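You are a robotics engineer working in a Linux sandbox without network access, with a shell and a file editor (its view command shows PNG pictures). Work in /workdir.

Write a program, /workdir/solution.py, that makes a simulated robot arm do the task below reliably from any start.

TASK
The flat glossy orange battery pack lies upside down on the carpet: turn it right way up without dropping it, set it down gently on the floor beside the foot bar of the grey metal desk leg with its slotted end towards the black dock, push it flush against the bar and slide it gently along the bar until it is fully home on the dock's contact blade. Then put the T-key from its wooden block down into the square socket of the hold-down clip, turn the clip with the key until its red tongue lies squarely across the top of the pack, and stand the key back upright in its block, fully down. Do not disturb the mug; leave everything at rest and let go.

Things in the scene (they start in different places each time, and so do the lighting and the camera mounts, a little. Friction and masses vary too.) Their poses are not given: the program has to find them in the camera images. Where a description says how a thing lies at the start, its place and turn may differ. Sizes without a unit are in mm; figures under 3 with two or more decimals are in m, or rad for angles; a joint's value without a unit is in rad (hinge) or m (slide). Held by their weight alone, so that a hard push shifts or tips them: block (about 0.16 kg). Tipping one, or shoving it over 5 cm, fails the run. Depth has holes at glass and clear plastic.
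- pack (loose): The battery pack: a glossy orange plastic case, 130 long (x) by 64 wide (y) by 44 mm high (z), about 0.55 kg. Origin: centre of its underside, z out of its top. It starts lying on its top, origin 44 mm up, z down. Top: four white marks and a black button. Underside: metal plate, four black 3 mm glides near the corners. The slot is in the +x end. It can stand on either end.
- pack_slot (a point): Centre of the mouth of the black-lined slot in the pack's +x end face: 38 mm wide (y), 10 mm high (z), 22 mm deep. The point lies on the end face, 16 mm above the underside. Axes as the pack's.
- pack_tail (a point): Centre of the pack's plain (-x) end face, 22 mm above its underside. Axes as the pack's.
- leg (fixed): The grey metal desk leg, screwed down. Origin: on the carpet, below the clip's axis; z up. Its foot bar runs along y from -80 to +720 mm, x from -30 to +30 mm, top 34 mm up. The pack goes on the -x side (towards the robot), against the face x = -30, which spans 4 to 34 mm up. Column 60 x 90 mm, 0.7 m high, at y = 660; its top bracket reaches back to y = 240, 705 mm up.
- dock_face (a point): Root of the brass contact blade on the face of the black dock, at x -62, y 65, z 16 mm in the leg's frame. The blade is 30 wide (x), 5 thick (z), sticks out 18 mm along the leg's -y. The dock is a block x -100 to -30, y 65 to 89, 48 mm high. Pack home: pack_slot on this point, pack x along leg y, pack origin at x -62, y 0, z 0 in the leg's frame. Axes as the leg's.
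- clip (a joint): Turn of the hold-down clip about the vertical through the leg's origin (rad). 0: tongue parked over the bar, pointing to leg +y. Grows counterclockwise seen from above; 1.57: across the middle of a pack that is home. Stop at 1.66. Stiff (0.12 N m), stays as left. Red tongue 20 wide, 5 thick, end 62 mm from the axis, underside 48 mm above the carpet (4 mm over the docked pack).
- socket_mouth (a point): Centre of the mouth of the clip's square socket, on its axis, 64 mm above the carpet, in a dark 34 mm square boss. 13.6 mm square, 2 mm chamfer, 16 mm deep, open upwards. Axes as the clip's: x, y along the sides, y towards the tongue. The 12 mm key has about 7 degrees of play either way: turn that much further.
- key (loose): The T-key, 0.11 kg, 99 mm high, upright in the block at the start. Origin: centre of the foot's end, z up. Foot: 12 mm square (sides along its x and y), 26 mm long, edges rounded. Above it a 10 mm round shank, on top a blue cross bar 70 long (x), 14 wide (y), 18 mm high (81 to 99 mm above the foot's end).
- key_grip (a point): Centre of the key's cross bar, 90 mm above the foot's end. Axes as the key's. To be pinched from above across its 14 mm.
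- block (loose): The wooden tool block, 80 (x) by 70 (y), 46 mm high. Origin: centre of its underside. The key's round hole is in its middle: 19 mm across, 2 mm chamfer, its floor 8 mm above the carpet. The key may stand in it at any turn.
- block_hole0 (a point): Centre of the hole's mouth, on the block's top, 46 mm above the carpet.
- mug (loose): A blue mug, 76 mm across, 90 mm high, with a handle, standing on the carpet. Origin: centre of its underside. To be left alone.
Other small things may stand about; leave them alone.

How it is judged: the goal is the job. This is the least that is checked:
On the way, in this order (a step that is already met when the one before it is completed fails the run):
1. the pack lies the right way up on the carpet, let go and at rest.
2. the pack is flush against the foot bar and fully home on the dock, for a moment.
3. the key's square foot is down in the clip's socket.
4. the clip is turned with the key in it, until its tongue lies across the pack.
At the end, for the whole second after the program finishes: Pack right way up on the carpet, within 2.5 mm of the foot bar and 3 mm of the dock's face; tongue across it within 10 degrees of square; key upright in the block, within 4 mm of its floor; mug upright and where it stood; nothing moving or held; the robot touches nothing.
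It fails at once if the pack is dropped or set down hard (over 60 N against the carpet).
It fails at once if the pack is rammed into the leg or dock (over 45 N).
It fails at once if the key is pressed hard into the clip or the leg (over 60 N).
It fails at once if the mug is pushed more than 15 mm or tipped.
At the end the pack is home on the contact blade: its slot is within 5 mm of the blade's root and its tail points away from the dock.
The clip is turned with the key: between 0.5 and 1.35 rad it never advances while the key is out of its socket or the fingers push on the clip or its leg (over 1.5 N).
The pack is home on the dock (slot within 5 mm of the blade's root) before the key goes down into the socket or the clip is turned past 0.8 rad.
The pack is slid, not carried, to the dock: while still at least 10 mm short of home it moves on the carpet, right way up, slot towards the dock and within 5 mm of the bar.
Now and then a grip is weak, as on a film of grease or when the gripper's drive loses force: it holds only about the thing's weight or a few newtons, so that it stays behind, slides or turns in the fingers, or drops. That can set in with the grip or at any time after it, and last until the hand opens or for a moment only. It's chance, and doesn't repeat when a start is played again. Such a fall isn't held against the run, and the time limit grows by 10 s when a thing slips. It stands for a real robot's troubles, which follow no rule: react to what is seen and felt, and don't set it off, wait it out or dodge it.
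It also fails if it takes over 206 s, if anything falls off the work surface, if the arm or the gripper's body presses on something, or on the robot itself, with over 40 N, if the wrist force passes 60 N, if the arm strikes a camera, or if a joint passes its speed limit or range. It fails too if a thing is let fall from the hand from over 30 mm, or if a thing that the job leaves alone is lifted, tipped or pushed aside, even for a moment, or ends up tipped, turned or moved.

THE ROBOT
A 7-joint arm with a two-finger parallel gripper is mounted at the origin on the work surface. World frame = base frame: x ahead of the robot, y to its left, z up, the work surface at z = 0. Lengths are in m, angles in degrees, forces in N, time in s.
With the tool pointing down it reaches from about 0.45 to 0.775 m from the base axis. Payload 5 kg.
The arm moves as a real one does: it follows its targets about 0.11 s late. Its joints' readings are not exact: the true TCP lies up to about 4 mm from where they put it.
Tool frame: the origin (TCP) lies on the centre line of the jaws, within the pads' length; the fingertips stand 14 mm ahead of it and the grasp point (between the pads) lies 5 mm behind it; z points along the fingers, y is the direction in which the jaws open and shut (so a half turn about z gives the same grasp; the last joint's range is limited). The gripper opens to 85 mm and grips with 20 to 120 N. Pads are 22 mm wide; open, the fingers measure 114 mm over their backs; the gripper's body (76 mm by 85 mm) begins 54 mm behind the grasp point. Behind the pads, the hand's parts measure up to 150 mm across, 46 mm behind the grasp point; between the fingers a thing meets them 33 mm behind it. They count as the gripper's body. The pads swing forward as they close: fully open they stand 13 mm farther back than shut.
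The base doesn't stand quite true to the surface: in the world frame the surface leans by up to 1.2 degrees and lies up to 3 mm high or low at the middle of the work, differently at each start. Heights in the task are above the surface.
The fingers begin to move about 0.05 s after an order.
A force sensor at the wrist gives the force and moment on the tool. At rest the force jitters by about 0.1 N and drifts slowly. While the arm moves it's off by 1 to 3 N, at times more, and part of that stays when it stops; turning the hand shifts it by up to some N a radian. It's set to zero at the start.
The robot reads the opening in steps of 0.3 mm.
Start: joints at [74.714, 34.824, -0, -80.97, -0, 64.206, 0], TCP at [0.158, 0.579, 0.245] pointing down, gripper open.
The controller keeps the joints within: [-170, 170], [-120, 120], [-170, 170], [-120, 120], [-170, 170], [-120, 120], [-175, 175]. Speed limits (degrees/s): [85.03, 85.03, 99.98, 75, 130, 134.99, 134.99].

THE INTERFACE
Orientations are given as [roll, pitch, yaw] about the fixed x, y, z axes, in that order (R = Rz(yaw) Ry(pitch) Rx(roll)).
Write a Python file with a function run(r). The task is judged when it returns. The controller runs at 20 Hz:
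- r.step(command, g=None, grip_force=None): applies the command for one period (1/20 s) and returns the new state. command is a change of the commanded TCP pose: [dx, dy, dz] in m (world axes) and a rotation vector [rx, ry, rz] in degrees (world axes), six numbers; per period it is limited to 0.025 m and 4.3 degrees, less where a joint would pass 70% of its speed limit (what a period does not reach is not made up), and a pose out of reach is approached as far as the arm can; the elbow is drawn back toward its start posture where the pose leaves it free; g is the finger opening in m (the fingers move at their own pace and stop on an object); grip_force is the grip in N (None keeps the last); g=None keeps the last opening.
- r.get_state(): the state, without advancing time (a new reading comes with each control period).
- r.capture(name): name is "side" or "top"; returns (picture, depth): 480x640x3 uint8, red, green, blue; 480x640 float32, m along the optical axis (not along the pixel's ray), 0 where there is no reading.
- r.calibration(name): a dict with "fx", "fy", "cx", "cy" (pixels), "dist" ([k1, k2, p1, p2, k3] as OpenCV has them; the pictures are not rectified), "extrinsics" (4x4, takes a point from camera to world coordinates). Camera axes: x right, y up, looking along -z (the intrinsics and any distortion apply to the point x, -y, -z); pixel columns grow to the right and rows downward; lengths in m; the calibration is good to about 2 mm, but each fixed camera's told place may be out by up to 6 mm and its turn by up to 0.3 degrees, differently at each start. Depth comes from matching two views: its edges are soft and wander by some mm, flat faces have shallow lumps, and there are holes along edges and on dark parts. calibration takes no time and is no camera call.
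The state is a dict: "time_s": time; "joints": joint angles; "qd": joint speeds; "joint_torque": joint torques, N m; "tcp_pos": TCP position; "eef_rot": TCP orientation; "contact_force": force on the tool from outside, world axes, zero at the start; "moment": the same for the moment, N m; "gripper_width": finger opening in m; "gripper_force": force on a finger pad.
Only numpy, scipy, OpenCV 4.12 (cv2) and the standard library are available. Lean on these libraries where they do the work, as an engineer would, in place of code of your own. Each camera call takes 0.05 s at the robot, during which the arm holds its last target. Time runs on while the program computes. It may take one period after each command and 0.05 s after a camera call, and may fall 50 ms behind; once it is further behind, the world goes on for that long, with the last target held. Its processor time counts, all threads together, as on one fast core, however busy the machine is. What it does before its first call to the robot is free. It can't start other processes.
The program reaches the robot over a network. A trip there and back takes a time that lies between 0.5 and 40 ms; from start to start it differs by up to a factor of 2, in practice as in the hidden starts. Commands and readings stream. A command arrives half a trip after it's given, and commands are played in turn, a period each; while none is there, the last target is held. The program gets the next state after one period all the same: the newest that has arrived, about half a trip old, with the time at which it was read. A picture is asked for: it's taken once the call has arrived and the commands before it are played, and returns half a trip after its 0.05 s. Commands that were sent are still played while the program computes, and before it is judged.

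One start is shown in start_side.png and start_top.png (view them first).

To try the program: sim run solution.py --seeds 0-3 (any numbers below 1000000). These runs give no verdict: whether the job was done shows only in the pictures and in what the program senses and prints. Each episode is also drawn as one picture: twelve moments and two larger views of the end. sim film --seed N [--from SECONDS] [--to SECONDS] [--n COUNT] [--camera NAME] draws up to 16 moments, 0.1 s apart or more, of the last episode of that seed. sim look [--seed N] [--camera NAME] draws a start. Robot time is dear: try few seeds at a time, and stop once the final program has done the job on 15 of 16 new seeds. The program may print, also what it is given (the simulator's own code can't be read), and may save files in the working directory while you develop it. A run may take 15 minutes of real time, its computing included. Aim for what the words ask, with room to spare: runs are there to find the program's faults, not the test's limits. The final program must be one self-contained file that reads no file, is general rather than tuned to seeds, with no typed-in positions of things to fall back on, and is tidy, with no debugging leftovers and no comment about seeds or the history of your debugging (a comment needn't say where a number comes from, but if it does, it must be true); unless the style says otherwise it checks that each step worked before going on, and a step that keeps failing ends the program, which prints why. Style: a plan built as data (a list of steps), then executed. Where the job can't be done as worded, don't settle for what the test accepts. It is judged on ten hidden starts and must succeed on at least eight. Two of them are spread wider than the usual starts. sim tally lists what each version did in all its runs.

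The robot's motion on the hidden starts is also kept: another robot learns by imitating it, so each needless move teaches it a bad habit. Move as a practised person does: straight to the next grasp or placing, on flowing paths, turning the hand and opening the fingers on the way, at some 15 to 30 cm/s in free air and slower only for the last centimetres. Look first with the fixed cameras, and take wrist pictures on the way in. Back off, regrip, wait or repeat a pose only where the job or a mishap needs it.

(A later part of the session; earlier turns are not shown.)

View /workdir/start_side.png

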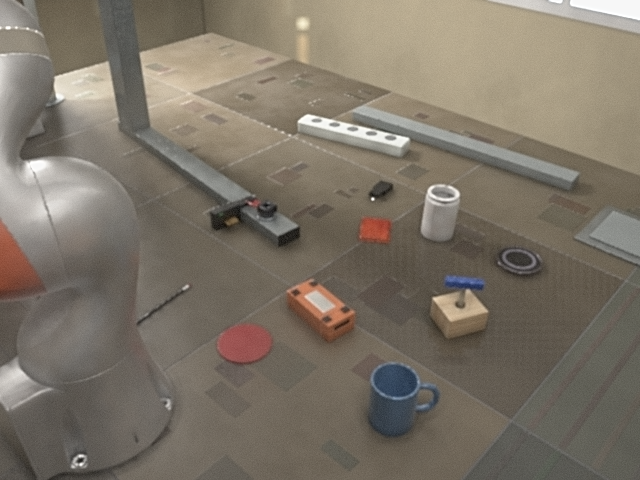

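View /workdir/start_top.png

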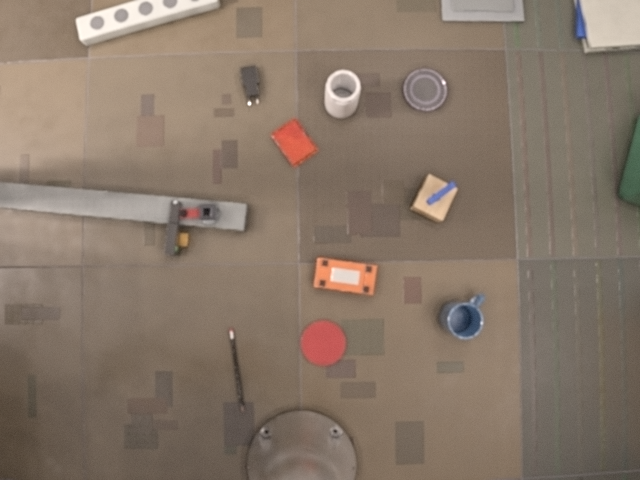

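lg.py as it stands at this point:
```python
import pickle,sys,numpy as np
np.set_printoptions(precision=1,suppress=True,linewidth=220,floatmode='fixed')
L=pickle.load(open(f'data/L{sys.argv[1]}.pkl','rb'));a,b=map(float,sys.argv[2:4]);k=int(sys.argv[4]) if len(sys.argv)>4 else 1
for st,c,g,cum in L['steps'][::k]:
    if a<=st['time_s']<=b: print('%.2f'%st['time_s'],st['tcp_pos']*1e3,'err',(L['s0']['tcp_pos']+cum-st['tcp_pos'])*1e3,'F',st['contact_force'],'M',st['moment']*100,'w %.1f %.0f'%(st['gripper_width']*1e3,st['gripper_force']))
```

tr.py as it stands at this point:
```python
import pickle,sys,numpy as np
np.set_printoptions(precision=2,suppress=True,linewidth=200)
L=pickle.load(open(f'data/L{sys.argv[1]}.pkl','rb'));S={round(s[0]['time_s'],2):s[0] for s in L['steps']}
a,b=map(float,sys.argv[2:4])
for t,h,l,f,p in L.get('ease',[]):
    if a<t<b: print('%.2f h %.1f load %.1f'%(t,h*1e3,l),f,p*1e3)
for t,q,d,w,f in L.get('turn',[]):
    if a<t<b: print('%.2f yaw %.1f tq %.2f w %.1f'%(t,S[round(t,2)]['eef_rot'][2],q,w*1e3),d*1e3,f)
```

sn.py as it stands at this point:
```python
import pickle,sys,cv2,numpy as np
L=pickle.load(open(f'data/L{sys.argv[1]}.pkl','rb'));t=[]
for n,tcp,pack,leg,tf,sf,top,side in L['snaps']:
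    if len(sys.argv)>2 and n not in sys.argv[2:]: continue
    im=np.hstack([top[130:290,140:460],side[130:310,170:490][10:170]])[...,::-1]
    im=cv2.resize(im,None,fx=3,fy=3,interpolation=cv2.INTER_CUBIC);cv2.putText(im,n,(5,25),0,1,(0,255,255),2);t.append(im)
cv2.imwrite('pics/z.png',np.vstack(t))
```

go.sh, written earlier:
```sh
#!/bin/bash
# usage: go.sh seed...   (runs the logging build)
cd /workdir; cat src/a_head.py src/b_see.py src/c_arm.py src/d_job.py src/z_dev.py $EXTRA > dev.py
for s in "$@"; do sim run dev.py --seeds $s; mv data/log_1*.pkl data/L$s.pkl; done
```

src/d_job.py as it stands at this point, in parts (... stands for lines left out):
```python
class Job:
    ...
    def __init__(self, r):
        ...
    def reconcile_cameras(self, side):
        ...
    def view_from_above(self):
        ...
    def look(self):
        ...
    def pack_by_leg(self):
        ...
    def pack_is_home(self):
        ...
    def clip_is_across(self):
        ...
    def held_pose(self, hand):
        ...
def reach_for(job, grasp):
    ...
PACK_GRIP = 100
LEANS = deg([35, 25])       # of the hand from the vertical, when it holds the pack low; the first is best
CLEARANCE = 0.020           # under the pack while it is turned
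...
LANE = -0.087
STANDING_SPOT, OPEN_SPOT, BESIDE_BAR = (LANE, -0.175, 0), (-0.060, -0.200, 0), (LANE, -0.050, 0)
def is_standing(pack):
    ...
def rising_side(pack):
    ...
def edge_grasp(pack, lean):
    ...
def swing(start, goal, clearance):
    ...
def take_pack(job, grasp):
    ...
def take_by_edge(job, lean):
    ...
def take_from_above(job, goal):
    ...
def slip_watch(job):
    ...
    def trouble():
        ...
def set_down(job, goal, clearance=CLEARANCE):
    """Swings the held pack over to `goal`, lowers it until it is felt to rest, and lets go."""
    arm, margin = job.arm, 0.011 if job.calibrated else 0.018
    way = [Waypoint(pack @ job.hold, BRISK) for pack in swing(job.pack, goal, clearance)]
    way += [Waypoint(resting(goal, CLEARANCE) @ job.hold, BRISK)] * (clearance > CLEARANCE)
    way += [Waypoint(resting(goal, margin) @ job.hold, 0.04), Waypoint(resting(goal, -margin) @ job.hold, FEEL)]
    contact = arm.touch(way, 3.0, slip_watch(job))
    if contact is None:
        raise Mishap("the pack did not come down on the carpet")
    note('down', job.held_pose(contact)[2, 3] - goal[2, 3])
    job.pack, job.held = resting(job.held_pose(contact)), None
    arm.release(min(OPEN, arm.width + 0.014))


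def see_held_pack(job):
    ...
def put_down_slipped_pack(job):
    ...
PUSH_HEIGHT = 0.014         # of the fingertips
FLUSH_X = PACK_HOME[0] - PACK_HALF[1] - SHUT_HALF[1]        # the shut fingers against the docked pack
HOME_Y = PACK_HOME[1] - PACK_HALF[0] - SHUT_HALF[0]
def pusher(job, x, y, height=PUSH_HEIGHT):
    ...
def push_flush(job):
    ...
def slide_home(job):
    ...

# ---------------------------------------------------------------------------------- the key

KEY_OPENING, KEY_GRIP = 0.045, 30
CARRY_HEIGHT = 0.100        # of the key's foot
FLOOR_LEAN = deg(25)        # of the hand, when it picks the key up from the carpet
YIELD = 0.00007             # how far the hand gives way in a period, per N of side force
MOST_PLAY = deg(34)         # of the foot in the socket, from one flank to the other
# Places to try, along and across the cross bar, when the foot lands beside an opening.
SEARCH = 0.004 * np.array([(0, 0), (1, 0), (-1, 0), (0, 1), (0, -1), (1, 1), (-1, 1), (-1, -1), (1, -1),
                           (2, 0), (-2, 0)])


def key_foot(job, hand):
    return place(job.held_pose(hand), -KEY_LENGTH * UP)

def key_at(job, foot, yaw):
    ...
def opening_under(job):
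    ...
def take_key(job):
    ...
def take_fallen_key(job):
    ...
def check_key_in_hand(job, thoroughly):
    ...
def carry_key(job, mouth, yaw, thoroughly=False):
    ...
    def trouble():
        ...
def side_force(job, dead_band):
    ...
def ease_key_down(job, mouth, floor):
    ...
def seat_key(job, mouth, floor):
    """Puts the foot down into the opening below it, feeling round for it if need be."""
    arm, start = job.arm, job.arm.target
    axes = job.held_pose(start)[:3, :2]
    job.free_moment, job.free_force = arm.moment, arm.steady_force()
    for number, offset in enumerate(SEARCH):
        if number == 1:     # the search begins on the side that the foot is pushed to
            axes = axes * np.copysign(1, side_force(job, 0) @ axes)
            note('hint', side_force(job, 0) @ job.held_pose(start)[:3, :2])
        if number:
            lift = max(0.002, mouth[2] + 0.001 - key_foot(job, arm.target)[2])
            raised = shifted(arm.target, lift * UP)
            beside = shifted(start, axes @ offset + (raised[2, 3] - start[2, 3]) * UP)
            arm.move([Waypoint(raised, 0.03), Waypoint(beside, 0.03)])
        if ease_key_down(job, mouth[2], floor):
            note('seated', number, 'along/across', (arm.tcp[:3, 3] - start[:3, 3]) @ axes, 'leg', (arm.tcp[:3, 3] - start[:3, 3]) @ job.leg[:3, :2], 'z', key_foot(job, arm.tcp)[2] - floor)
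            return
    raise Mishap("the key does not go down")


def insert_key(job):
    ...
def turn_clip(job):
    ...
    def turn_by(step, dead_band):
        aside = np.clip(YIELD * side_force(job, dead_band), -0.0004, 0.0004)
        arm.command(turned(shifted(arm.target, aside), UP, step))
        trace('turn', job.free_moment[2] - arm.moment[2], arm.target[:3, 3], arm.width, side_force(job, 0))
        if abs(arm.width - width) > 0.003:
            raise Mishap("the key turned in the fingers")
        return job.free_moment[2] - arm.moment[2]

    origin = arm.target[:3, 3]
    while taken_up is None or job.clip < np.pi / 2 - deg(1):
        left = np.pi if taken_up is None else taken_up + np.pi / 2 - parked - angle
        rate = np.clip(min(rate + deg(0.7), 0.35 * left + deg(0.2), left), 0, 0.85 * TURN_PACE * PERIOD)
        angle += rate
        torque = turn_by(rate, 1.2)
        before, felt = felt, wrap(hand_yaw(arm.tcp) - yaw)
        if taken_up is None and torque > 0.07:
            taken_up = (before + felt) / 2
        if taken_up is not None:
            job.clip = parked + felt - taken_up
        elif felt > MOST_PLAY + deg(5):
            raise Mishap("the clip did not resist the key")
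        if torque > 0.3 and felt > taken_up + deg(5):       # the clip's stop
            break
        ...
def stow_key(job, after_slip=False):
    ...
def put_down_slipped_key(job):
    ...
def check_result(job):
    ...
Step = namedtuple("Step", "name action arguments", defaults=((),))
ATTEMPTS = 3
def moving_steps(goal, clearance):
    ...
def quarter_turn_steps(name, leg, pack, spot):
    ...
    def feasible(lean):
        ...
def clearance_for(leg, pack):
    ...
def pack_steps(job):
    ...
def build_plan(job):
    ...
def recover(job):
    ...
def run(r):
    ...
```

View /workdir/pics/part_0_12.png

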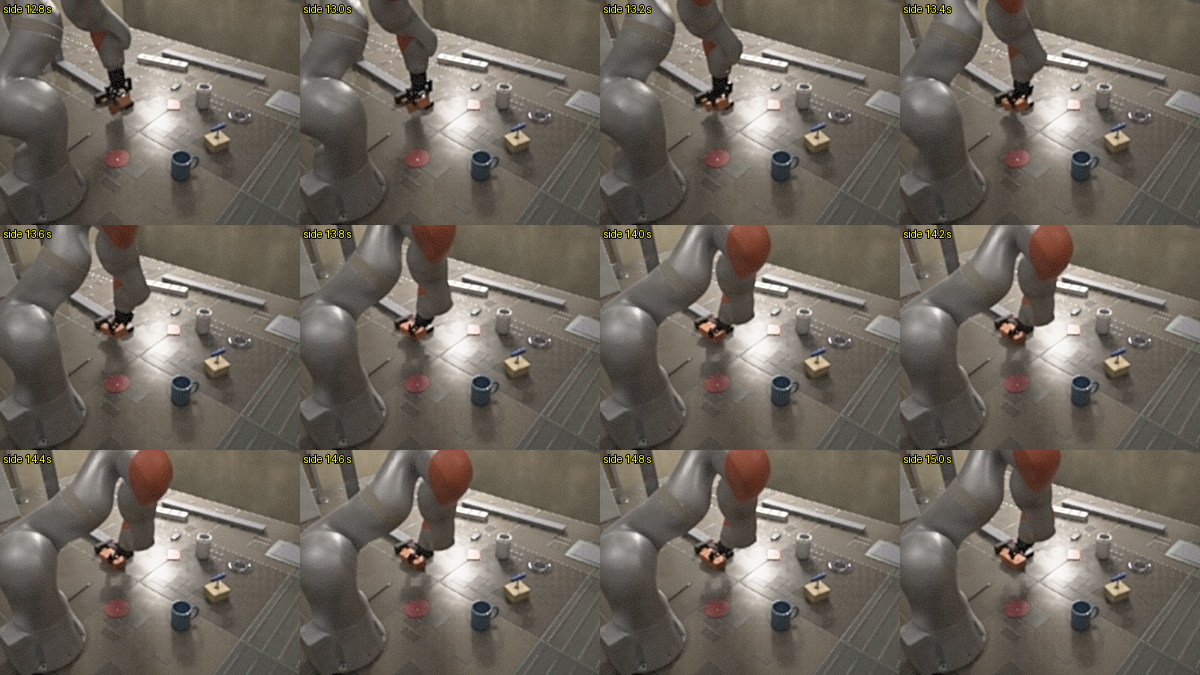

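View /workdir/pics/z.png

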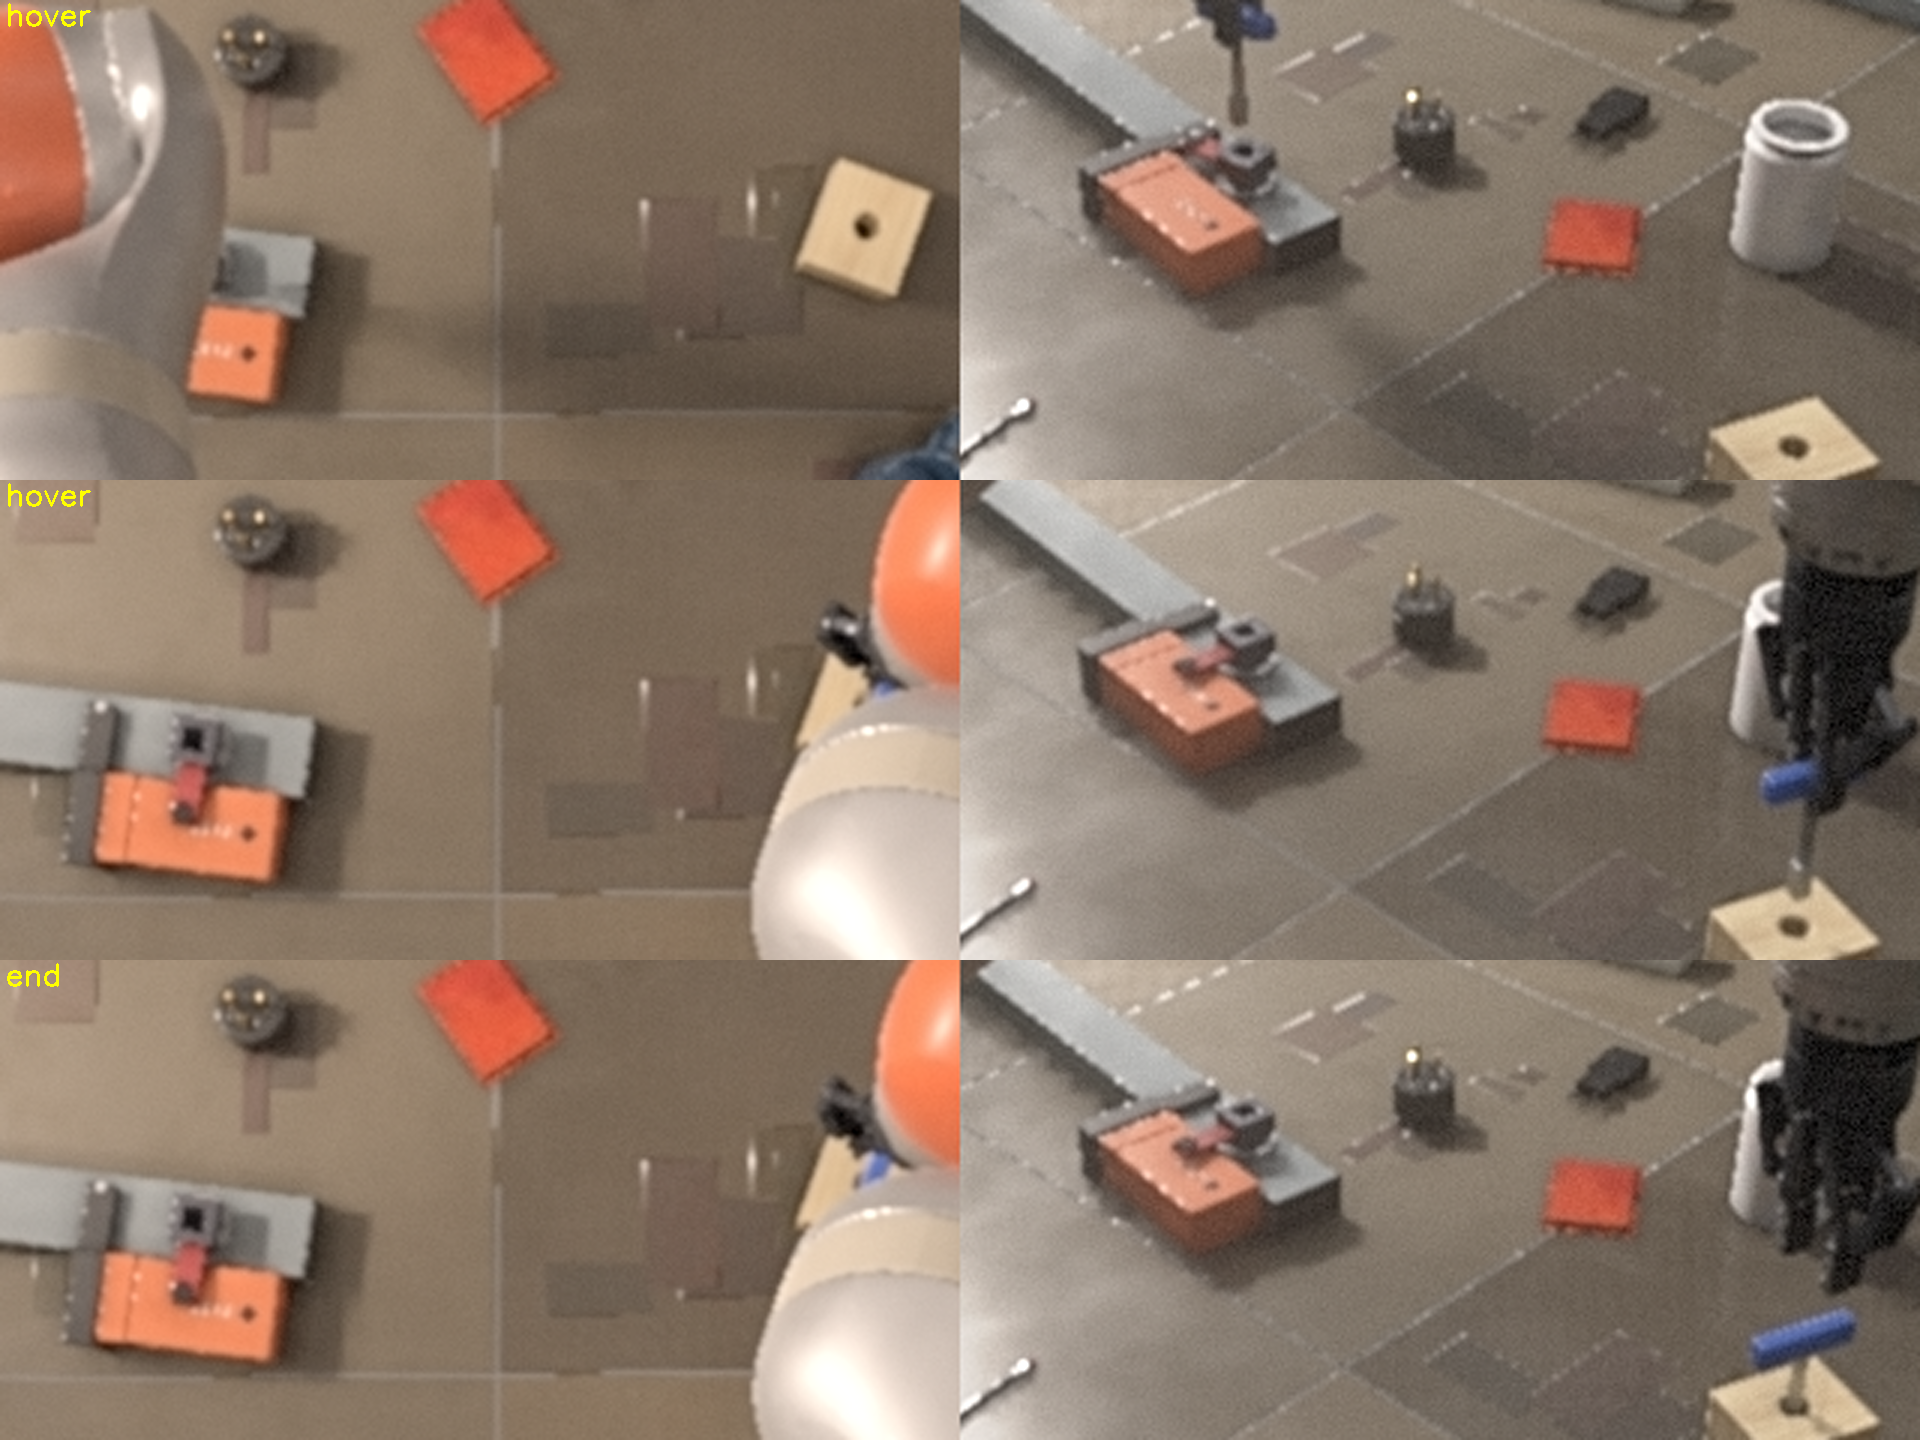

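```bash
cd /workdir && cat > cp.py <<'E'
import pickle,sys,numpy as np,glob
from scipy.spatial.transform import Rotation as R
np.set_printoptions(precision=1,suppress=True,linewidth=200)
for f in sorted(glob.glob('data/L*.pkl')):
    L=pickle.load(open(f,'rb'));S={round(s[0]['time_s'],2):s[0] for s in L['steps']}
    E=L.get('ease',[])
    if not E: continue
    segs=[[E[0]]]
    for e in E[1:]:
        if e[0]-segs[-1][-1][0]>0.2: segs.append([])
        segs[-1].append(e)
    print(f,[n[1] for n in L['notes'] if n[1][0]=='seated'][:1])
    for i,s in enumerate(segs):
        if s[-1][1]<0.058: continue
        nxt=[q for q in segs[i:] if q[-1][1]<0.058]
        if not nxt: continue
        hole=nxt[0][-1][4]
        st=[S[round(e[0],2)] for e in s]
        free=[x for x,e in zip(st,s) if abs(e[2])<0.5][-4:]
        F0=np.mean([x['contact_force'] for x in free],0);M0=np.mean([x['moment'] for x in free],0)
        F=np.array([x['contact_force']-F0 for x,e in zip(st,s) if e[2]>3]);M=np.array([x['moment']-M0 for x,e in zip(st,s) if e[2]>3])
        if not len(F): continue
        z=R.from_euler('xyz',st[-1]['eef_rot'],degrees=True).as_matrix()[:,2]
        lever=z*(0.165+0.085)
        res=M-np.cross(lever,F)
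        w=F[:,2]
        rx=-(res[:,1]@w)/(w@w); ry=(res[:,0]@w)/(w@w)
        print('  hole-foot',(hole-s[-1][4])[:2]*1e3,'contact',np.array([rx,ry])*1e3,'n',len(F),'Fm',F.mean(0),'h %.1f'%(s[-1][1]*1e3))
E
python3 cp.py
```

```text
data/L0.pkl [['seated', 0, 'along/across', array([1.3, 0.1]), 'leg', array([ 0.1, -1.3]), 'z', np.float64(-1.4)]]
data/L10.pkl [['seated', 0, 'along/across', array([0.3, 0.7]), 'leg', array([0.2, 0.7]), 'z', np.float64(-2.6)]]
data/L11.pkl [['seated', 4, 'along/across', array([ 1.2, -3.5]), 'leg', array([ 3.7, -0.3]), 'z', np.float64(-0.7)]]
  hole-foot [ 3.4 -0.7] contact [-11.3  -1. ] n 11 Fm [ 0.  -0.3  8.6] h 63.0
  hole-foot [2.9 3.2] contact [-5.8 -4.5] n 11 Fm [-0.2  0.1  9.3] h 63.0
  hole-foot [ 4.  -4.6] contact [-5.5  4.2] n 10 Fm [-0.4 -0.6  9.5] h 63.3
  hole-foot [ 7.5 -0.1] contact [-7.4 -1.1] n 9 Fm [-0.2 -0.4 12.4] h 63.2
data/L12.pkl [['seated', 0, 'along/across', array([-0.1,  0.3]), 'leg', array([0.3, 0.2]), 'z', np.float64(-1.4)]]
data/L144.pkl [['seated', 1, 'along/across', array([5.2, 0.1]), 'leg', array([5. , 1.1]), 'z', np.float64(0.1)]]
  hole-foot [5.  0.4] contact [-9.8 -2.2] n 12 Fm [-0.1 -0.1  7.2] h 64.3
data/L2.pkl [['seated', 0, 'along/across', array([0.2, 0.2]), 'leg', array([0.3, 0. ]), 'z', np.float64(0.3)]]
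data/L3.pkl [['seated', 1, 'along/across', array([3.9, 0. ]), 'leg', array([ 0.1, -3.9]), 'z', np.float64(0.7)]]
  hole-foot [ 0.2 -3.9] contact [-4.3  1.5] n 12 Fm [-0.4 -0.3  6.3] h 65.2
data/L4.pkl [['seated', 0, 'along/across', array([-0.1,  0.3]), 'leg', array([0.3, 0.2]), 'z', np.float64(-1.7)]]
data/L5.pkl [['seated', 0, 'along/across', array([-0.1,  0.3]), 'leg', array([0.3, 0.2]), 'z', np.float64(-0.7)]]
data/La0.pkl [['seated', 0, 'along/across', array([1.3, 0.1]), 'leg', array([ 0.1, -1.3]), 'z', np.float64(-1.4)]]
data/La1.pkl [['seated', 1, 'along/across', array([4. , 0.4]), 'leg', array([ 1.2, -3.9]), 'z', np.float64(-2.0)]]
  hole-foot [ 1.4 -3.7] contact [-10.6  -1.5] n 11 Fm [-0.  -0.3  7.6] h 62.2
```

```bash
cd /workdir && python3 - <<'E'
p='src/d_job.py';s=open(p).read()
s=s.replace('''    note('down', job.held_pose(contact)[2, 3] - goal[2, 3])
''','''    note('down', job.held_pose(contact)[2, 3] - goal[2, 3])
    if job.held_pose(contact)[2, 3] - goal[2, 3] > 0.6 * margin:
        raise Mishap("the pack touched down too soon")
''')
s=s.replace('''            taken_up = (before + felt) / 2
''','''            taken_up = (before + felt) / 2 + WIND_UP
''')
s=s.replace('''MOST_PLAY = deg(34)         # of the foot in the socket, from one flank to the other
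''','''MOST_PLAY = deg(34)         # of the foot in the socket, from one flank to the other
WIND_UP = deg(3)            # of the grip, between the first resistance and the clip's moving
''')
s=s.replace('''        if torque > 0.3 and felt > taken_up + deg(5):       # the clip's stop
''','''        if torque > 0.3 and job.clip > parked + deg(2):     # the clip's stop
''')
s=s.replace('''        if number == 1:     # the search begins on the side that the foot is pushed to
            axes = axes * np.copysign(1, side_force(job, 0) @ axes)
            note('hint', side_force(job, 0) @ job.held_pose(start)[:3, :2])
''','')
open(p,'w').write(s)
E
python3 lg.py 11 26 31 3; ./go.sh 13 14 15
```

```text
26.12 [ 584.6 -271.9  108.9] err [ 0.2 -0.1 -9.8] F [-0.4  1.1 -1.0] M [0.1 0.3 0.7] w 45.1 0
26.27 [ 584.6 -272.0   98.0] err [ 0.1 -0.1 -4.5] F [-0.7  0.1 -0.8] M [0.1 1.0 0.6] w 45.1 0
26.42 [ 584.7 -272.1   93.4] err [ 0.1  0.0 -0.8] F [-0.6  0.6 -0.2] M [0.1 0.1 0.7] w 45.1 0
26.64 [ 584.7 -272.1   92.7] err [ 0.0  0.0 -0.0] F [-0.7  0.9  0.1] M [-0.6  0.4  0.1] w 35.6 0
26.79 [ 584.8 -272.1   92.7] err [-0.1  0.0 -0.1] F [-0.5 -1.2  1.3] M [-34.3  12.9   1.1] w 14.1 22
26.94 [ 584.7 -272.1   92.7] err [0.0 0.0 0.2] F [-1.2  0.3  0.6] M [-13.8  14.0   0.8] w 13.8 24
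27.09 [ 584.7 -272.1   93.0] err [0.0 0.0 0.8] F [-0.6  0.2 -1.1] M [-14.5   3.4   0.5] w 13.8 30
27.24 [ 584.6 -272.1   94.9] err [0.1 0.0 6.4] F [-0.6  0.0 -2.1] M [-14.7   1.6   1.5] w 13.8 30
27.39 [ 584.6 -272.0  104.0] err [ 0.0  0.1 11.6] F [-1.1  0.6 -2.6] M [-12.3   3.6   0.8] w 13.8 30
27.54 [ 584.6 -271.9  118.3] err [-0.0  0.0 12.6] F [-0.8  0.6 -1.5] M [-0.4  0.4  0.6] w 13.8 30
27.69 [ 584.5 -271.7  134.3] err [-0.1  0.0 15.9] F [-0.7  1.1 -1.3] M [-0.0  0.6  0.4] w 13.8 30
27.84 [ 584.4 -271.5  154.4] err [-0.2  2.5 17.7] F [-1.3  0.1 -0.5] M [-1.9  0.2  1.2] w 13.8 30
27.99 [ 584.0 -265.9  174.6] err [-0.9 18.9  8.8] F [-0.9 -0.2  0.1] M [-14.4   0.2   0.8] w 13.8 30
28.14 [ 582.9 -239.4  183.4] err [-1.7 32.6  0.8] F [-1.4 -0.0  0.8] M [-8.8 -1.0  1.6] w 13.8 30
28.29 [ 581.0 -199.1  184.1] err [-1.8 34.2 -0.2] F [-1.4  2.4 -0.9] M [-0.7 -0.0  0.4] w 13.8 30
28.44 [ 579.1 -157.0  183.8] err [-1.8 34.1 -0.2] F [-0.3  2.1 -2.6] M [-0.1  0.2  0.7] w 13.8 30
28.59 [ 577.1 -115.1  183.5] err [-1.8 34.2 -0.2] F [-1.4  1.3 -0.5] M [-0.3 -0.1  0.6] w 13.8 30
28.74 [575.1 -73.2 183.2] err [-1.8 34.2 -0.3] F [-0.2  1.3 -1.9] M [-0.8  0.0  1.3] w 13.8 30
28.89 [573.1 -31.2 182.9] err [-1.8 34.2 -0.2] F [-0.3 -0.3 -0.3] M [-0.4 -0.3  0.1] w 13.8 30
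29.04 [571.2  10.7 182.6] err [-1.8 34.2 -0.2] F [-0.6  2.0 -1.7] M [0.0 0.7 1.1] w 13.8 30
29.19 [569.2  52.6 182.3] err [-1.8 34.3 -0.3] F [-0.2  1.5 -1.1] M [-0.3  0.1  0.8] w 13.8 30
29.34 [567.2  94.6 182.0] err [-1.8 34.3 -0.2] F [ 0.2  1.8 -2.0] M [-0.8  0.1  0.2] w 13.8 30
29.49 [565.3 136.5 181.8] err [-1.8 34.2 -0.3] F [0.2 1.4 0.2] M [-0.5  0.4  0.7] w 13.8 30
29.64 [563.3 177.7 181.1] err [-1.5 27.5 -3.3] F [ 0.1  3.5 -1.4] M [5.4 0.8 0.4] w 13.8 30
29.79 [561.8 207.6 176.2] err [-0.4  8.5 -5.5] F [ 0.6  4.0 -0.2] M [14.1  1.8  0.1] w 13.8 30
29.94 [561.3 215.9 170.3] err [ 0.1  0.5 -1.2] F [-0.4  2.1 -1.4] M [ 4.2  0.3 -0.3] w 13.8 30
30.32 [561.3 216.4 169.1] err [ 0.1 -0.0  0.0] F [-0.3  1.3 -0.9] M [-1.1  0.5  0.2] w 13.8 30
30.47 [561.3 216.4 169.1] err [0.1 0.0 0.1] F [-0.2  1.4 -0.8] M [-0.5  0.6  0.2] w 13.8 30
30.62 [561.3 216.4 169.1] err [ 0.0  0.0 -0.6] F [-0.1  1.5 -1.0] M [-0.1  0.8  0.2] w 13.8 30
30.77 [561.3 216.4 168.2] err [ 0.0  0.0 -1.4] F [-0.3  1.2 -1.0] M [-0.0  0.1  0.6] w 13.8 30
30.92 [561.4 216.4 166.4] err [ 0.0 -0.0 -1.5] F [ 0.1  1.3 -0.9] M [-0.0  0.6  0.6] w 13.8 30
seed 13: ran (43.93 s, 0.18 s of it while the program computed)
  peaks (forces smoothed over 0.04 s; joint_speed as a share of its limit): {'wrist_N': 27.25, 'joint_speed': 0.58}
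  printed:
    0.00 start [598.3 238.4   0. ] [493.4  75.3  22. ] yaw -95 clip 4.4
    3.05 hand top 0.48
    3.05 hand side 0.51
    3.05 hand offset [ 1.2 -3.9 -0.5] 0.26
    8.12 down 0.6
    14.28 down 3.1
    17.93 flush -0.3
    22.27 home 0.2
    24.98 sway 0.74 [ 0.5 -0.3  0. ]
    24.98 packhome 1.00 [-0.7  1.1  0. ]
    28.54 inhand [-6.2  0.   0.6] -0.0
    32.83 seated 1 along/across [3.5 0.7] leg [ 1.  -3.4] z -0.4
    34.83 turned play 16.8 tq 0.08 [1.5 4.5 0. ]
    37.88 inhand [-2.2 -0.   1.7] 0.5
    41.23 seated 0 along/across [ 0.3 -0.1] leg [ 0.3 -0.1] z -0.5
    42.38 sway 0.74 [-0.1  0.   0. ]
    42.38 clip 88.0 [-0.5  1.1  0. ] key 0.86 [-0.8  0.2  0. ]
    Done: the pack is docked and clipped, and the key is back in its block.
seed 13 drawn, picture: /workdir/pics/film_29_13.png
1 run
seed 14: ran (46.34 s, 0.11 s of it while the program computed)
  peaks (forces smoothed over 0.04 s; joint_speed as a share of its limit): {'wrist_N': 22.0, 'joint_speed': 0.58}
  printed:
    0.00 start [593.4 212.7   0. ] [ 538.6 -130.1   22. ] yaw -113 clip 7.9
    3.68 hand top 0.58
    3.68 hand side 0.61
    3.68 hand offset [ 1.7 -5.   1.8] 0.22
    8.41 down 0.2
    14.61 down 1.9
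    18.41 flush 2.2
    22.71 home -0.3
    25.61 sway 0.73 [ 0.1 -0.   0. ]
    25.61 packhome 1.00 [-0.2  0.5 -0. ]
    26.27 weak squeeze 3.3
    29.92 inhand None
    35.41 seated 1 along/across [3.8 0.3] leg [ 0.8 -3.7] z 0.6
    37.36 turned play 17.3 tq 0.13 [1.5 3.8 0. ]
    40.41 inhand [-2.4 -0.   1.2] -0.2
    43.69 seated 0 along/across [ 0.4 -0. ] leg [ 0.3 -0.2] z 0.3
    44.79 sway 0.72 [0.1 0.  0. ]
    44.79 clip 89.7 [-0.3  0.4 -0. ] key 0.98 [2.1 3.  0. ]
    Done: the pack is docked and clipped, and the key is back in its block.
seed 14 drawn, picture: /workdir/pics/film_30_14.png
1 run
seed 15: stopped at 58.73 s: the force at the wrist passed 60 N (58.73 s, 0.38 s of it while the program computed)
  peaks (forces smoothed over 0.04 s; joint_speed as a share of its limit): {'wrist_N': 60.97, 'joint_speed': 0.59}
  printed:
    0.00 start [585.7 234.1   0. ] [513.6 -68.4  22. ] yaw -66 clip 5.4
    3.42 hand top 0.45
    3.42 hand side 0.67
    3.42 hand offset [ 1.9 -1.2 -1.8] 0.12
    7.96 down 7.6
    'stand it on end' failed: the pack touched down too soon.
    7.96 mishap
    8.16 held -9.6 0.66 [-0.1 -5.  -7.4] gap -2.2
    13.38 sway 0.84 [ 0.  -0.1  0. ]
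    13.38 look [ -87.5 -179.1   65. ] [-1.0, 0.0, 0.0] block [ 603.4 -317.6   98. ] clip 5.8
    20.01 down 1.1
    24.11 flush 3.0
    28.46 home 0.1
    31.36 sway 0.73 [-0.1  0.2  0. ]
    31.36 packhome 1.00 [ 0.3  0.1 -0. ]
    'insert the key' failed: the grip on the key gave way.
    32.12 mishap
    32.33 inhand [-23.5   0.   16.6] -3.3
    35.09 sway 0.73 [-0.   0.1  0. ]
    35.09 packhome 1.00 [ 0.3  0.  -0. ]
    38.81 inhand [-2.2  0.   0.5] -0.3
    43.32 seated 1 along/across [4.2 0.1] leg [4.2 0.5] z -1.1
    45.27 turned play 16.8 tq 0.10 [-4.5  4.3  0. ]
    48.52 inhand [-21.8   0.   13.2] -1.8
seed 15 drawn, picture: /workdir/pics/film_31_15.png
1 run
```

```bash
cd /workdir && python3 lg.py 15 45 50 2; python3 tr.py 15 48.5 59 | awk 'NR%2==0' | head -120; python3 lg.py 15 57.8 59 1; python3 sn.py 15; sim film --seed 15 --from 45 --to 58.7 --n 16 --camera side
```

```text
45.07 [591.0 234.6 135.1] err [-0.1  0.1  0.2] F [-4.3  0.5 -2.3] M [ 13.2 112.0 -12.6] w 13.5 31
45.17 [590.5 234.6 135.0] err [-0.1  0.1  0.2] F [-3.5  0.5 -1.4] M [  5.5  89.2 -11.8] w 13.5 30
45.27 [590.2 234.6 135.1] err [-0.1  0.1  0.2] F [-2.7  0.7 -2.7] M [  2.8  59.4 -11.4] w 13.5 30
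45.37 [589.9 234.7 135.1] err [-0.0  0.1  0.2] F [-1.4  0.3 -2.8] M [ 0.5 29.4 -8.0] w 13.5 30
45.47 [589.8 234.7 135.1] err [0.0 0.0 0.2] F [ 0.3 -0.3 -0.9] M [-2.5 -7.8 -0.3] w 13.5 30
45.57 [589.9 234.7 135.2] err [-0.0  0.1  0.2] F [ 0.6  0.2 -1.1] M [ -8.7 -23.3  -0.5] w 13.5 30
45.67 [589.8 234.7 135.5] err [ 0.0 -0.0  2.0] F [ 1.1 -0.2 -1.5] M [ -6.1 -29.2  -0.2] w 13.5 30
45.77 [589.8 234.7 137.3] err [ 0.0 -0.1  6.1] F [ 1.1 -0.2 -1.9] M [ -6.3 -30.3  -0.3] w 13.5 30
45.87 [589.8 234.5 142.9] err [-0.0 -0.1 10.2] F [ 0.6  0.0 -1.3] M [ -5.1 -25.4  -0.4] w 13.5 30
45.97 [589.8 234.4 151.8] err [ 0.1 -0.3 13.2] F [-0.1  0.4 -1.9] M [-1.3 -1.7  0.1] w 13.5 30
46.07 [589.8 233.9 163.4] err [ 0.2 -3.7 14.0] F [ 0.4  1.3 -1.5] M [1.2 0.2 0.6] w 13.5 30
46.17 [589.9 230.3 175.3] err [  0.5 -13.8   9.8] F [-0.1  2.0 -0.1] M [9.6 0.5 0.8] w 13.5 30
46.27 [590.4 217.8 183.6] err [  0.8 -25.4   3.5] F [-0.4  2.9  0.0] M [11.9  0.7  0.4] w 13.5 30
46.37 [591.2 195.5 186.6] err [  0.9 -30.9   0.2] F [0.6 1.2 0.0] M [ 4.1 -0.1 -0.2] w 13.5 30
46.47 [592.1 168.5 186.7] err [  0.9 -31.8  -0.4] F [ 0.6  2.6 -0.4] M [-0.9 -0.9 -0.1] w 13.5 30
46.57 [593.1 140.5 186.3] err [  0.9 -31.9  -0.5] F [-0.4  0.5 -1.9] M [-1.6  0.2  0.1] w 13.5 30
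46.67 [594.0 112.6 185.9] err [  0.9 -31.9  -0.5] F [ 0.2  2.3 -1.4] M [-1.7 -0.1 -0.3] w 13.5 30
46.77 [594.9  84.6 185.4] err [  0.9 -31.9  -0.5] F [-0.1  0.2 -0.9] M [-1.2  0.3  0.1] w 13.5 30
46.87 [595.9  56.6 185.0] err [  0.8 -31.9  -0.5] F [ 0.7  0.4 -1.6] M [-1.0 -0.5  0.0] w 13.5 30
46.97 [596.8  28.6 184.5] err [  0.9 -31.9  -0.5] F [ 0.4 -1.1 -0.3] M [-1.4 -0.7  0.1] w 13.5 30
47.07 [597.7   0.7 184.1] err [  0.9 -31.9  -0.5] F [ 1.4 -0.9 -0.8] M [-1.4 -0.1 -0.1] w 13.5 30
47.17 [598.6 -27.3 183.6] err [  0.9 -32.0  -0.5] F [ 0.4 -0.1 -2.2] M [-1.3  0.1 -0.3] w 13.5 30
47.27 [599.5 -55.3 183.2] err [  0.9 -32.0  -0.5] F [ 1.2 -1.3 -1.6] M [-1.3  0.2 -0.0] w 13.5 30
47.37 [600.5 -83.3 182.7] err [  0.9 -32.0  -0.5] F [ 0.8  0.1 -0.1] M [-0.3  0.4 -0.8] w 13.5 30
47.47 [ 601.4 -111.2  182.2] err [  0.9 -32.0  -0.5] F [-0.1 -0.2  0.2] M [-0.6 -0.3 -0.6] w 13.5 30
47.57 [ 602.3 -139.2  181.8] err [  0.9 -32.0  -0.5] F [-0.1  0.7 -2.2] M [-0.7  0.0 -1.2] w 13.5 30
47.67 [ 603.3 -167.1  181.4] err [  0.9 -32.0  -0.5] F [ 0.4  0.0 -1.8] M [-0.8  0.7 -1.7] w 13.5 30
47.77 [ 604.2 -195.1  180.9] err [  0.8 -32.0  -0.5] F [-0.7 -1.2  0.0] M [-1.0  0.6 -1.4] w 13.5 30
47.87 [ 605.2 -223.1  180.5] err [  0.8 -32.0  -0.5] F [-0.5 -1.0 -0.9] M [-0.6  0.2 -1.3] w 13.5 30
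47.97 [ 606.1 -251.1  180.0] err [  0.8 -31.7  -0.7] F [-0.1  0.1 -1.6] M [-0.4  0.7 -2.0] w 13.5 30
48.07 [ 607.0 -278.7  179.3] err [  0.7 -27.5  -3.0] F [-0.3 -1.7  0.7] M [-4.0 -0.4 -2.0] w 13.5 30
48.17 [ 607.7 -302.3  176.4] err [  0.4 -16.3  -8.8] F [ 0.4 -1.7 -0.7] M [-12.6   0.2  -1.9] w 13.5 30
48.27 [ 608.0 -316.4  168.6] err [  0.2  -5.2 -12.2] F [ 1.2 -3.5 -0.1] M [-12.8  -0.1  -1.5] w 13.5 30
48.37 [ 608.0 -320.9  158.1] err [ 0.2 -0.6 -8.0] F [ 0.7 -1.0 -2.2] M [-5.5  0.4 -2.7] w 13.5 30
48.47 [ 608.0 -321.4  151.2] err [ 0.2 -0.1 -2.3] F [ 0.2 -0.9 -2.1] M [-0.6  0.5 -2.1] w 13.5 30
48.77 [ 608.1 -321.6  148.8] err [ 0.1  0.1 -0.0] F [ 0.3 -0.6 -0.8] M [-0.3 -0.0 -2.1] w 13.5 30
48.87 [ 608.2 -321.5  148.7] err [ 0.0  0.0 -1.1] F [ 0.2 -0.7 -0.8] M [-0.7  0.2 -2.0] w 13.5 30
48.97 [ 608.2 -321.5  147.6] err [-0.0  0.1 -3.7] F [ 0.3 -0.8 -0.4] M [ 0.0  1.0 -2.2] w 13.5 30
49.07 [ 608.2 -321.5  144.3] err [-0.0  0.1 -5.9] F [ 0.5 -1.0 -0.1] M [-0.2  0.9 -1.3] w 13.5 30
49.17 [ 608.2 -321.4  139.1] err [ 0.0  0.1 -6.7] F [ 1.5 -0.4 -1.0] M [-0.7  0.7 -2.3] w 13.5 30
49.27 [ 608.2 -321.3  133.2] err [ 0.0  0.2 -6.7] F [ 1.1 -0.8 -0.9] M [-0.3  0.5 -2.6] w 13.5 30
49.37 [ 608.2 -321.2  127.3] err [ 0.1  0.1 -5.9] F [ 0.3 -0.7 -1.2] M [-0.9  0.8 -2.0] w 13.5 30
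49.47 [ 608.2 -321.1  122.2] err [ 0.1  0.0 -3.7] F [ 0.5 -0.2 -1.5] M [-0.2  0.2 -2.5] w 13.5 30
49.57 [ 608.1 -321.0  118.9] err [ 0.1  0.0 -1.2] F [ 0.2 -0.7 -1.4] M [-0.4  0.1 -2.0] w 13.5 30
49.67 [ 608.2 -321.0  117.8] err [ 0.1 -0.0 -0.7] F [ 0.3 -0.5 -1.0] M [-0.5  0.2 -2.4] w 13.5 30
49.77 [ 608.2 -321.0  117.2] err [ 0.0  0.0 -1.3] F [ 0.6 -0.8 -0.8] M [-0.6  0.1 -2.3] w 13.5 30
49.87 [ 608.2 -321.0  116.0] err [ 0.0  0.0 -1.3] F [ 0.4 -0.7 -0.9] M [-0.5  0.6 -2.2] w 13.5 30
49.97 [ 608.2 -321.0  114.8] err [ 0.0  0.0 -1.3] F [ 0.2 -0.8 -0.9] M [-0.4  0.3 -2.2] w 13.5 30
49.67 h 52.1 load 0.3 [ 0.   -0.02 -0.  ] [ 603.29 -317.57  123.9 ]
49.77 h 51.4 load 0.5 [ 0.01 -0.03 -0.  ] [ 603.33 -317.6   123.25]
49.87 h 50.3 load 0.4 [-0.02 -0.02  0.  ] [ 603.32 -317.59  122.08]
49.97 h 49.1 load 0.4 [-0.   -0.01  0.  ] [ 603.33 -317.59  120.88]
50.07 h 47.9 load 0.4 [-0.01 -0.01  0.  ] [ 603.29 -317.61  119.67]
50.17 h 46.7 load 0.6 [ 0.   -0.01 -0.  ] [ 603.29 -317.59  118.48]
50.27 h 45.4 load 0.4 [-0.    0.01 -0.  ] [ 603.31 -317.57  117.25]
50.37 h 44.3 load 0.2 [-0.02 -0.02  0.  ] [ 603.32 -317.57  116.11]
50.47 h 43.1 load 0.4 [-0.01 -0.01  0.  ] [ 603.31 -317.61  114.89]
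50.57 h 41.8 load 0.4 [ 0.01 -0.05 -0.  ] [ 603.29 -317.58  113.64]
50.67 h 40.7 load 0.4 [-0.01 -0.03  0.  ] [ 603.29 -317.6   112.48]
50.77 h 39.5 load 0.2 [ 0.   -0.01 -0.  ] [ 603.37 -317.53  111.32]
50.87 h 38.1 load 1.1 [-0.01 -0.03  0.  ] [ 603.34 -317.62  109.86]
50.97 h 35.0 load 0.6 [-0.01  0.01 -0.  ] [ 603.38 -317.63  106.84]
51.07 h 31.4 load 0.0 [-0.01  0.   -0.  ] [ 603.34 -317.57  103.22]
51.17 h 27.8 load -0.0 [-0.   -0.01  0.  ] [ 603.29 -317.59   99.61]
51.27 h 24.2 load 0.5 [-0.03 -0.02  0.  ] [ 603.33 -317.54   96.03]
51.37 h 20.8 load 32.4 [-0.51  1.37 -0.  ] [ 603.42 -317.62   92.56]
51.47 h 20.5 load 35.0 [-3.26  1.71 -0.  ] [ 604.45 -318.03   92.25]
51.57 h 21.2 load 2.3 [ 0.82 -1.46 -0.  ] [ 603.46 -317.59   92.98]
51.67 h 21.0 load 11.9 [ 0.54  0.05 -0.  ] [ 603.1  -317.35   92.85]
51.77 h 20.3 load 51.1 [-3.16  4.05 -0.  ] [ 603.94 -317.69   92.08]
51.87 h 20.3 load 46.8 [-3.59  3.41 -0.  ] [ 604.02 -317.61   92.09]
51.97 h 20.5 load 37.0 [-1.96  0.7  -0.  ] [ 603.47 -317.28   92.27]
53.52 h 46.9 load 0.4 [-0.64 -0.15  0.  ] [ 606.89 -316.35  118.71]
53.62 h 46.4 load 0.6 [-0.64 -0.34  0.  ] [ 607.09 -316.33  118.23]
53.72 h 45.3 load 0.5 [-0.54 -0.35  0.  ] [ 607.03 -316.36  117.13]
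53.82 h 44.1 load 0.4 [-0.46 -0.31  0.  ] [ 606.95 -316.47  115.88]
53.92 h 42.9 load 0.6 [-0.38 -0.24  0.  ] [ 606.97 -316.37  114.71]
54.02 h 41.7 load 0.3 [-0.35 -0.2   0.  ] [ 606.95 -316.38  113.48]
54.12 h 40.5 load 0.6 [-0.32 -0.21  0.  ] [ 606.94 -316.38  112.31]
54.22 h 39.3 load 0.5 [-0.34 -0.17  0.  ] [ 606.94 -316.38  111.09]
54.32 h 37.1 load 0.8 [-0.51 -0.07  0.  ] [ 607.   -316.41  108.89]
54.42 h 33.7 load 0.4 [-0.33 -0.15  0.  ] [ 606.96 -316.35  105.45]
54.52 h 30.0 load 0.2 [-0.26 -0.21  0.  ] [ 606.95 -316.38  101.81]
54.62 h 26.4 load 0.4 [-0.22 -0.2   0.  ] [ 606.93 -316.4    98.24]
54.72 h 22.8 load 0.6 [-0.19 -0.21  0.  ] [ 606.93 -316.36   94.59]
54.82 h 20.3 load 50.7 [-3.37  3.75 -0.  ] [ 607.59 -316.62   92.1 ]
54.92 h 21.0 load 8.6 [-2.4   1.02 -0.  ] [ 607.31 -316.46   92.76]
55.02 h 21.3 load 0.6 [-0.23 -0.28  0.  ] [ 606.54 -316.08   93.13]
55.12 h 20.5 load 35.0 [-1.51  1.95 -0.  ] [ 606.76 -316.1    92.34]
55.22 h 20.2 load 48.9 [-4.13  3.83 -0.  ] [ 607.38 -316.28   92.04]
55.32 h 20.4 load 40.3 [-3.16  1.95 -0.  ] [ 607.13 -316.01   92.21]
55.42 h 20.6 load 29.9 [-0.98 -0.65  0.  ] [ 606.52 -315.67   92.39]
57.02 h 46.9 load 0.3 [ 0.42  0.27 -0.  ] [ 599.66 -318.78  118.69]
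57.12 h 46.4 load 0.9 [ 0.58  0.42 -0.  ] [ 599.62 -318.86  118.23]
57.22 h 45.3 load 0.8 [ 0.6   0.37 -0.  ] [ 599.63 -318.83  117.11]
57.32 h 44.1 load 0.8 [ 0.53  0.3  -0.  ] [ 599.63 -318.83  115.93]
57.42 h 42.9 load 0.7 [ 0.49  0.27 -0.  ] [ 599.65 -318.77  114.7 ]
57.52 h 41.7 load 0.4 [ 0.41  0.24 -0.  ] [ 599.72 -318.79  113.54]
57.62 h 40.5 load 0.3 [ 0.41  0.21 -0.  ] [ 599.72 -318.79  112.32]
57.72 h 39.4 load 0.4 [ 0.37  0.18 -0.  ] [ 599.69 -318.82  111.16]
57.82 h 37.1 load 0.5 [ 0.29  0.26 -0.  ] [ 599.79 -318.77  108.92]
57.92 h 33.7 load 0.9 [ 0.4   0.21 -0.  ] [ 599.77 -318.77  105.46]
58.02 h 30.1 load 0.5 [ 0.43  0.16 -0.  ] [ 599.74 -318.75  101.87]
58.12 h 26.5 load 0.9 [ 0.48  0.09 -0.  ] [ 599.76 -318.78   98.26]
58.22 h 22.9 load 1.2 [ 0.48  0.04 -0.  ] [ 599.77 -318.75   94.67]
58.32 h 20.3 load 49.8 [-2.3   3.84 -0.  ] [ 600.39 -318.99   92.08]
58.42 h 21.0 load 7.0 [-1.78  1.17 -0.  ] [ 600.14 -318.8    92.78]
58.52 h 21.4 load 0.4 [ 0.53 -0.16 -0.  ] [ 599.55 -318.39   93.23]
58.62 h 20.5 load 34.8 [-0.78  2.   -0.  ] [ 599.76 -318.45   92.31]
57.82 [ 604.7 -321.9  102.8] err [-0.1  0.1 -3.9] F [ 0.9 -0.2 -0.7] M [ 6.2 -6.6 -2.6] w 13.5 31
57.87 [ 604.6 -321.9  101.1] err [ 0.0  0.1 -4.0] F [ 0.6 -0.4 -0.5] M [ 5.9 -7.1 -2.2] w 13.5 31
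57.92 [ 604.6 -321.9   99.4] err [-0.0  0.1 -4.1] F [ 0.8 -0.3 -0.4] M [ 5.0 -9.2 -2.1] w 13.5 31
57.97 [ 604.6 -321.9   97.6] err [-0.0  0.1 -4.1] F [ 0.9 -0.4 -0.9] M [ 4.4 -9.2 -2.4] w 13.5 31
58.02 [ 604.6 -321.8   95.8] err [-0.0  0.0 -4.1] F [ 0.7 -0.6 -0.8] M [  3.8 -10.0  -2.6] w 13.5 31
58.07 [ 604.6 -321.8   93.9] err [ 0.0  0.1 -4.1] F [ 0.9 -0.2 -0.9] M [  2.5 -10.5  -2.6] w 13.5 31
58.12 [ 604.6 -321.8   92.1] err [-0.0  0.1 -4.1] F [ 1.0 -0.5 -0.4] M [  2.2 -11.2  -2.9] w 13.5 31
58.17 [ 604.6 -321.7   90.3] err [-0.0  0.0 -4.1] F [ 0.9 -0.5 -0.3] M [  1.4 -10.3  -3.0] w 13.5 31
58.22 [ 604.7 -321.7   88.6] err [-0.0  0.0 -4.1] F [ 0.8 -0.9 -0.1] M [  0.9 -11.1  -2.4] w 13.5 31
58.27 [ 604.7 -321.6   86.8] err [-0.0  0.0 -4.1] F [ 0.4 -0.5  4.5] M [  7.2 -10.7  -2.6] w 13.5 32
58.32 [ 605.3 -321.9   86.0] err [-0.6  0.2  0.8] F [-0.3  1.6 48.5] M [90.3 53.2 -2.5] w 13.5 38
58.37 [ 605.5 -322.0   86.2] err [-1.1  0.5  0.8] F [-1.4  1.5 28.9] M [79.5 83.7 -2.5] w 13.5 35
58.42 [ 605.0 -321.7   86.7] err [-0.8  0.5  0.6] F [-0.9  0.1  5.7] M [27.7 42.3 -2.0] w 13.5 32
58.47 [ 604.6 -321.5   86.9] err [-0.5  0.3  0.4] F [ 0.5 -0.7 -1.0] M [-3.1 -5.9 -2.2] w 13.5 31
58.52 [ 604.4 -321.3   87.1] err [-0.3  0.2 -1.6] F [ 0.8 -0.8 -0.9] M [ -3.9 -12.2  -2.4] w 13.5 30
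58.57 [ 604.3 -321.3   86.9] err [-0.1  0.2 -3.2] F [ 0.8 -0.5  0.4] M [ -3.0 -17.0  -2.4] w 13.5 31
58.62 [ 604.6 -321.4   86.2] err [-0.4  0.3 -4.3] F [ 0.2  0.6 33.5] M [46.9 18.0 -2.4] w 13.5 36
58.67 [ 605.3 -321.6   85.8] err [-1.1  0.6 -3.6] F [-0.8  2.1 61.5] M [109.1  72.2  -2.5] w 13.5 40
picture: /workdir/pics/part_1_15.png
```

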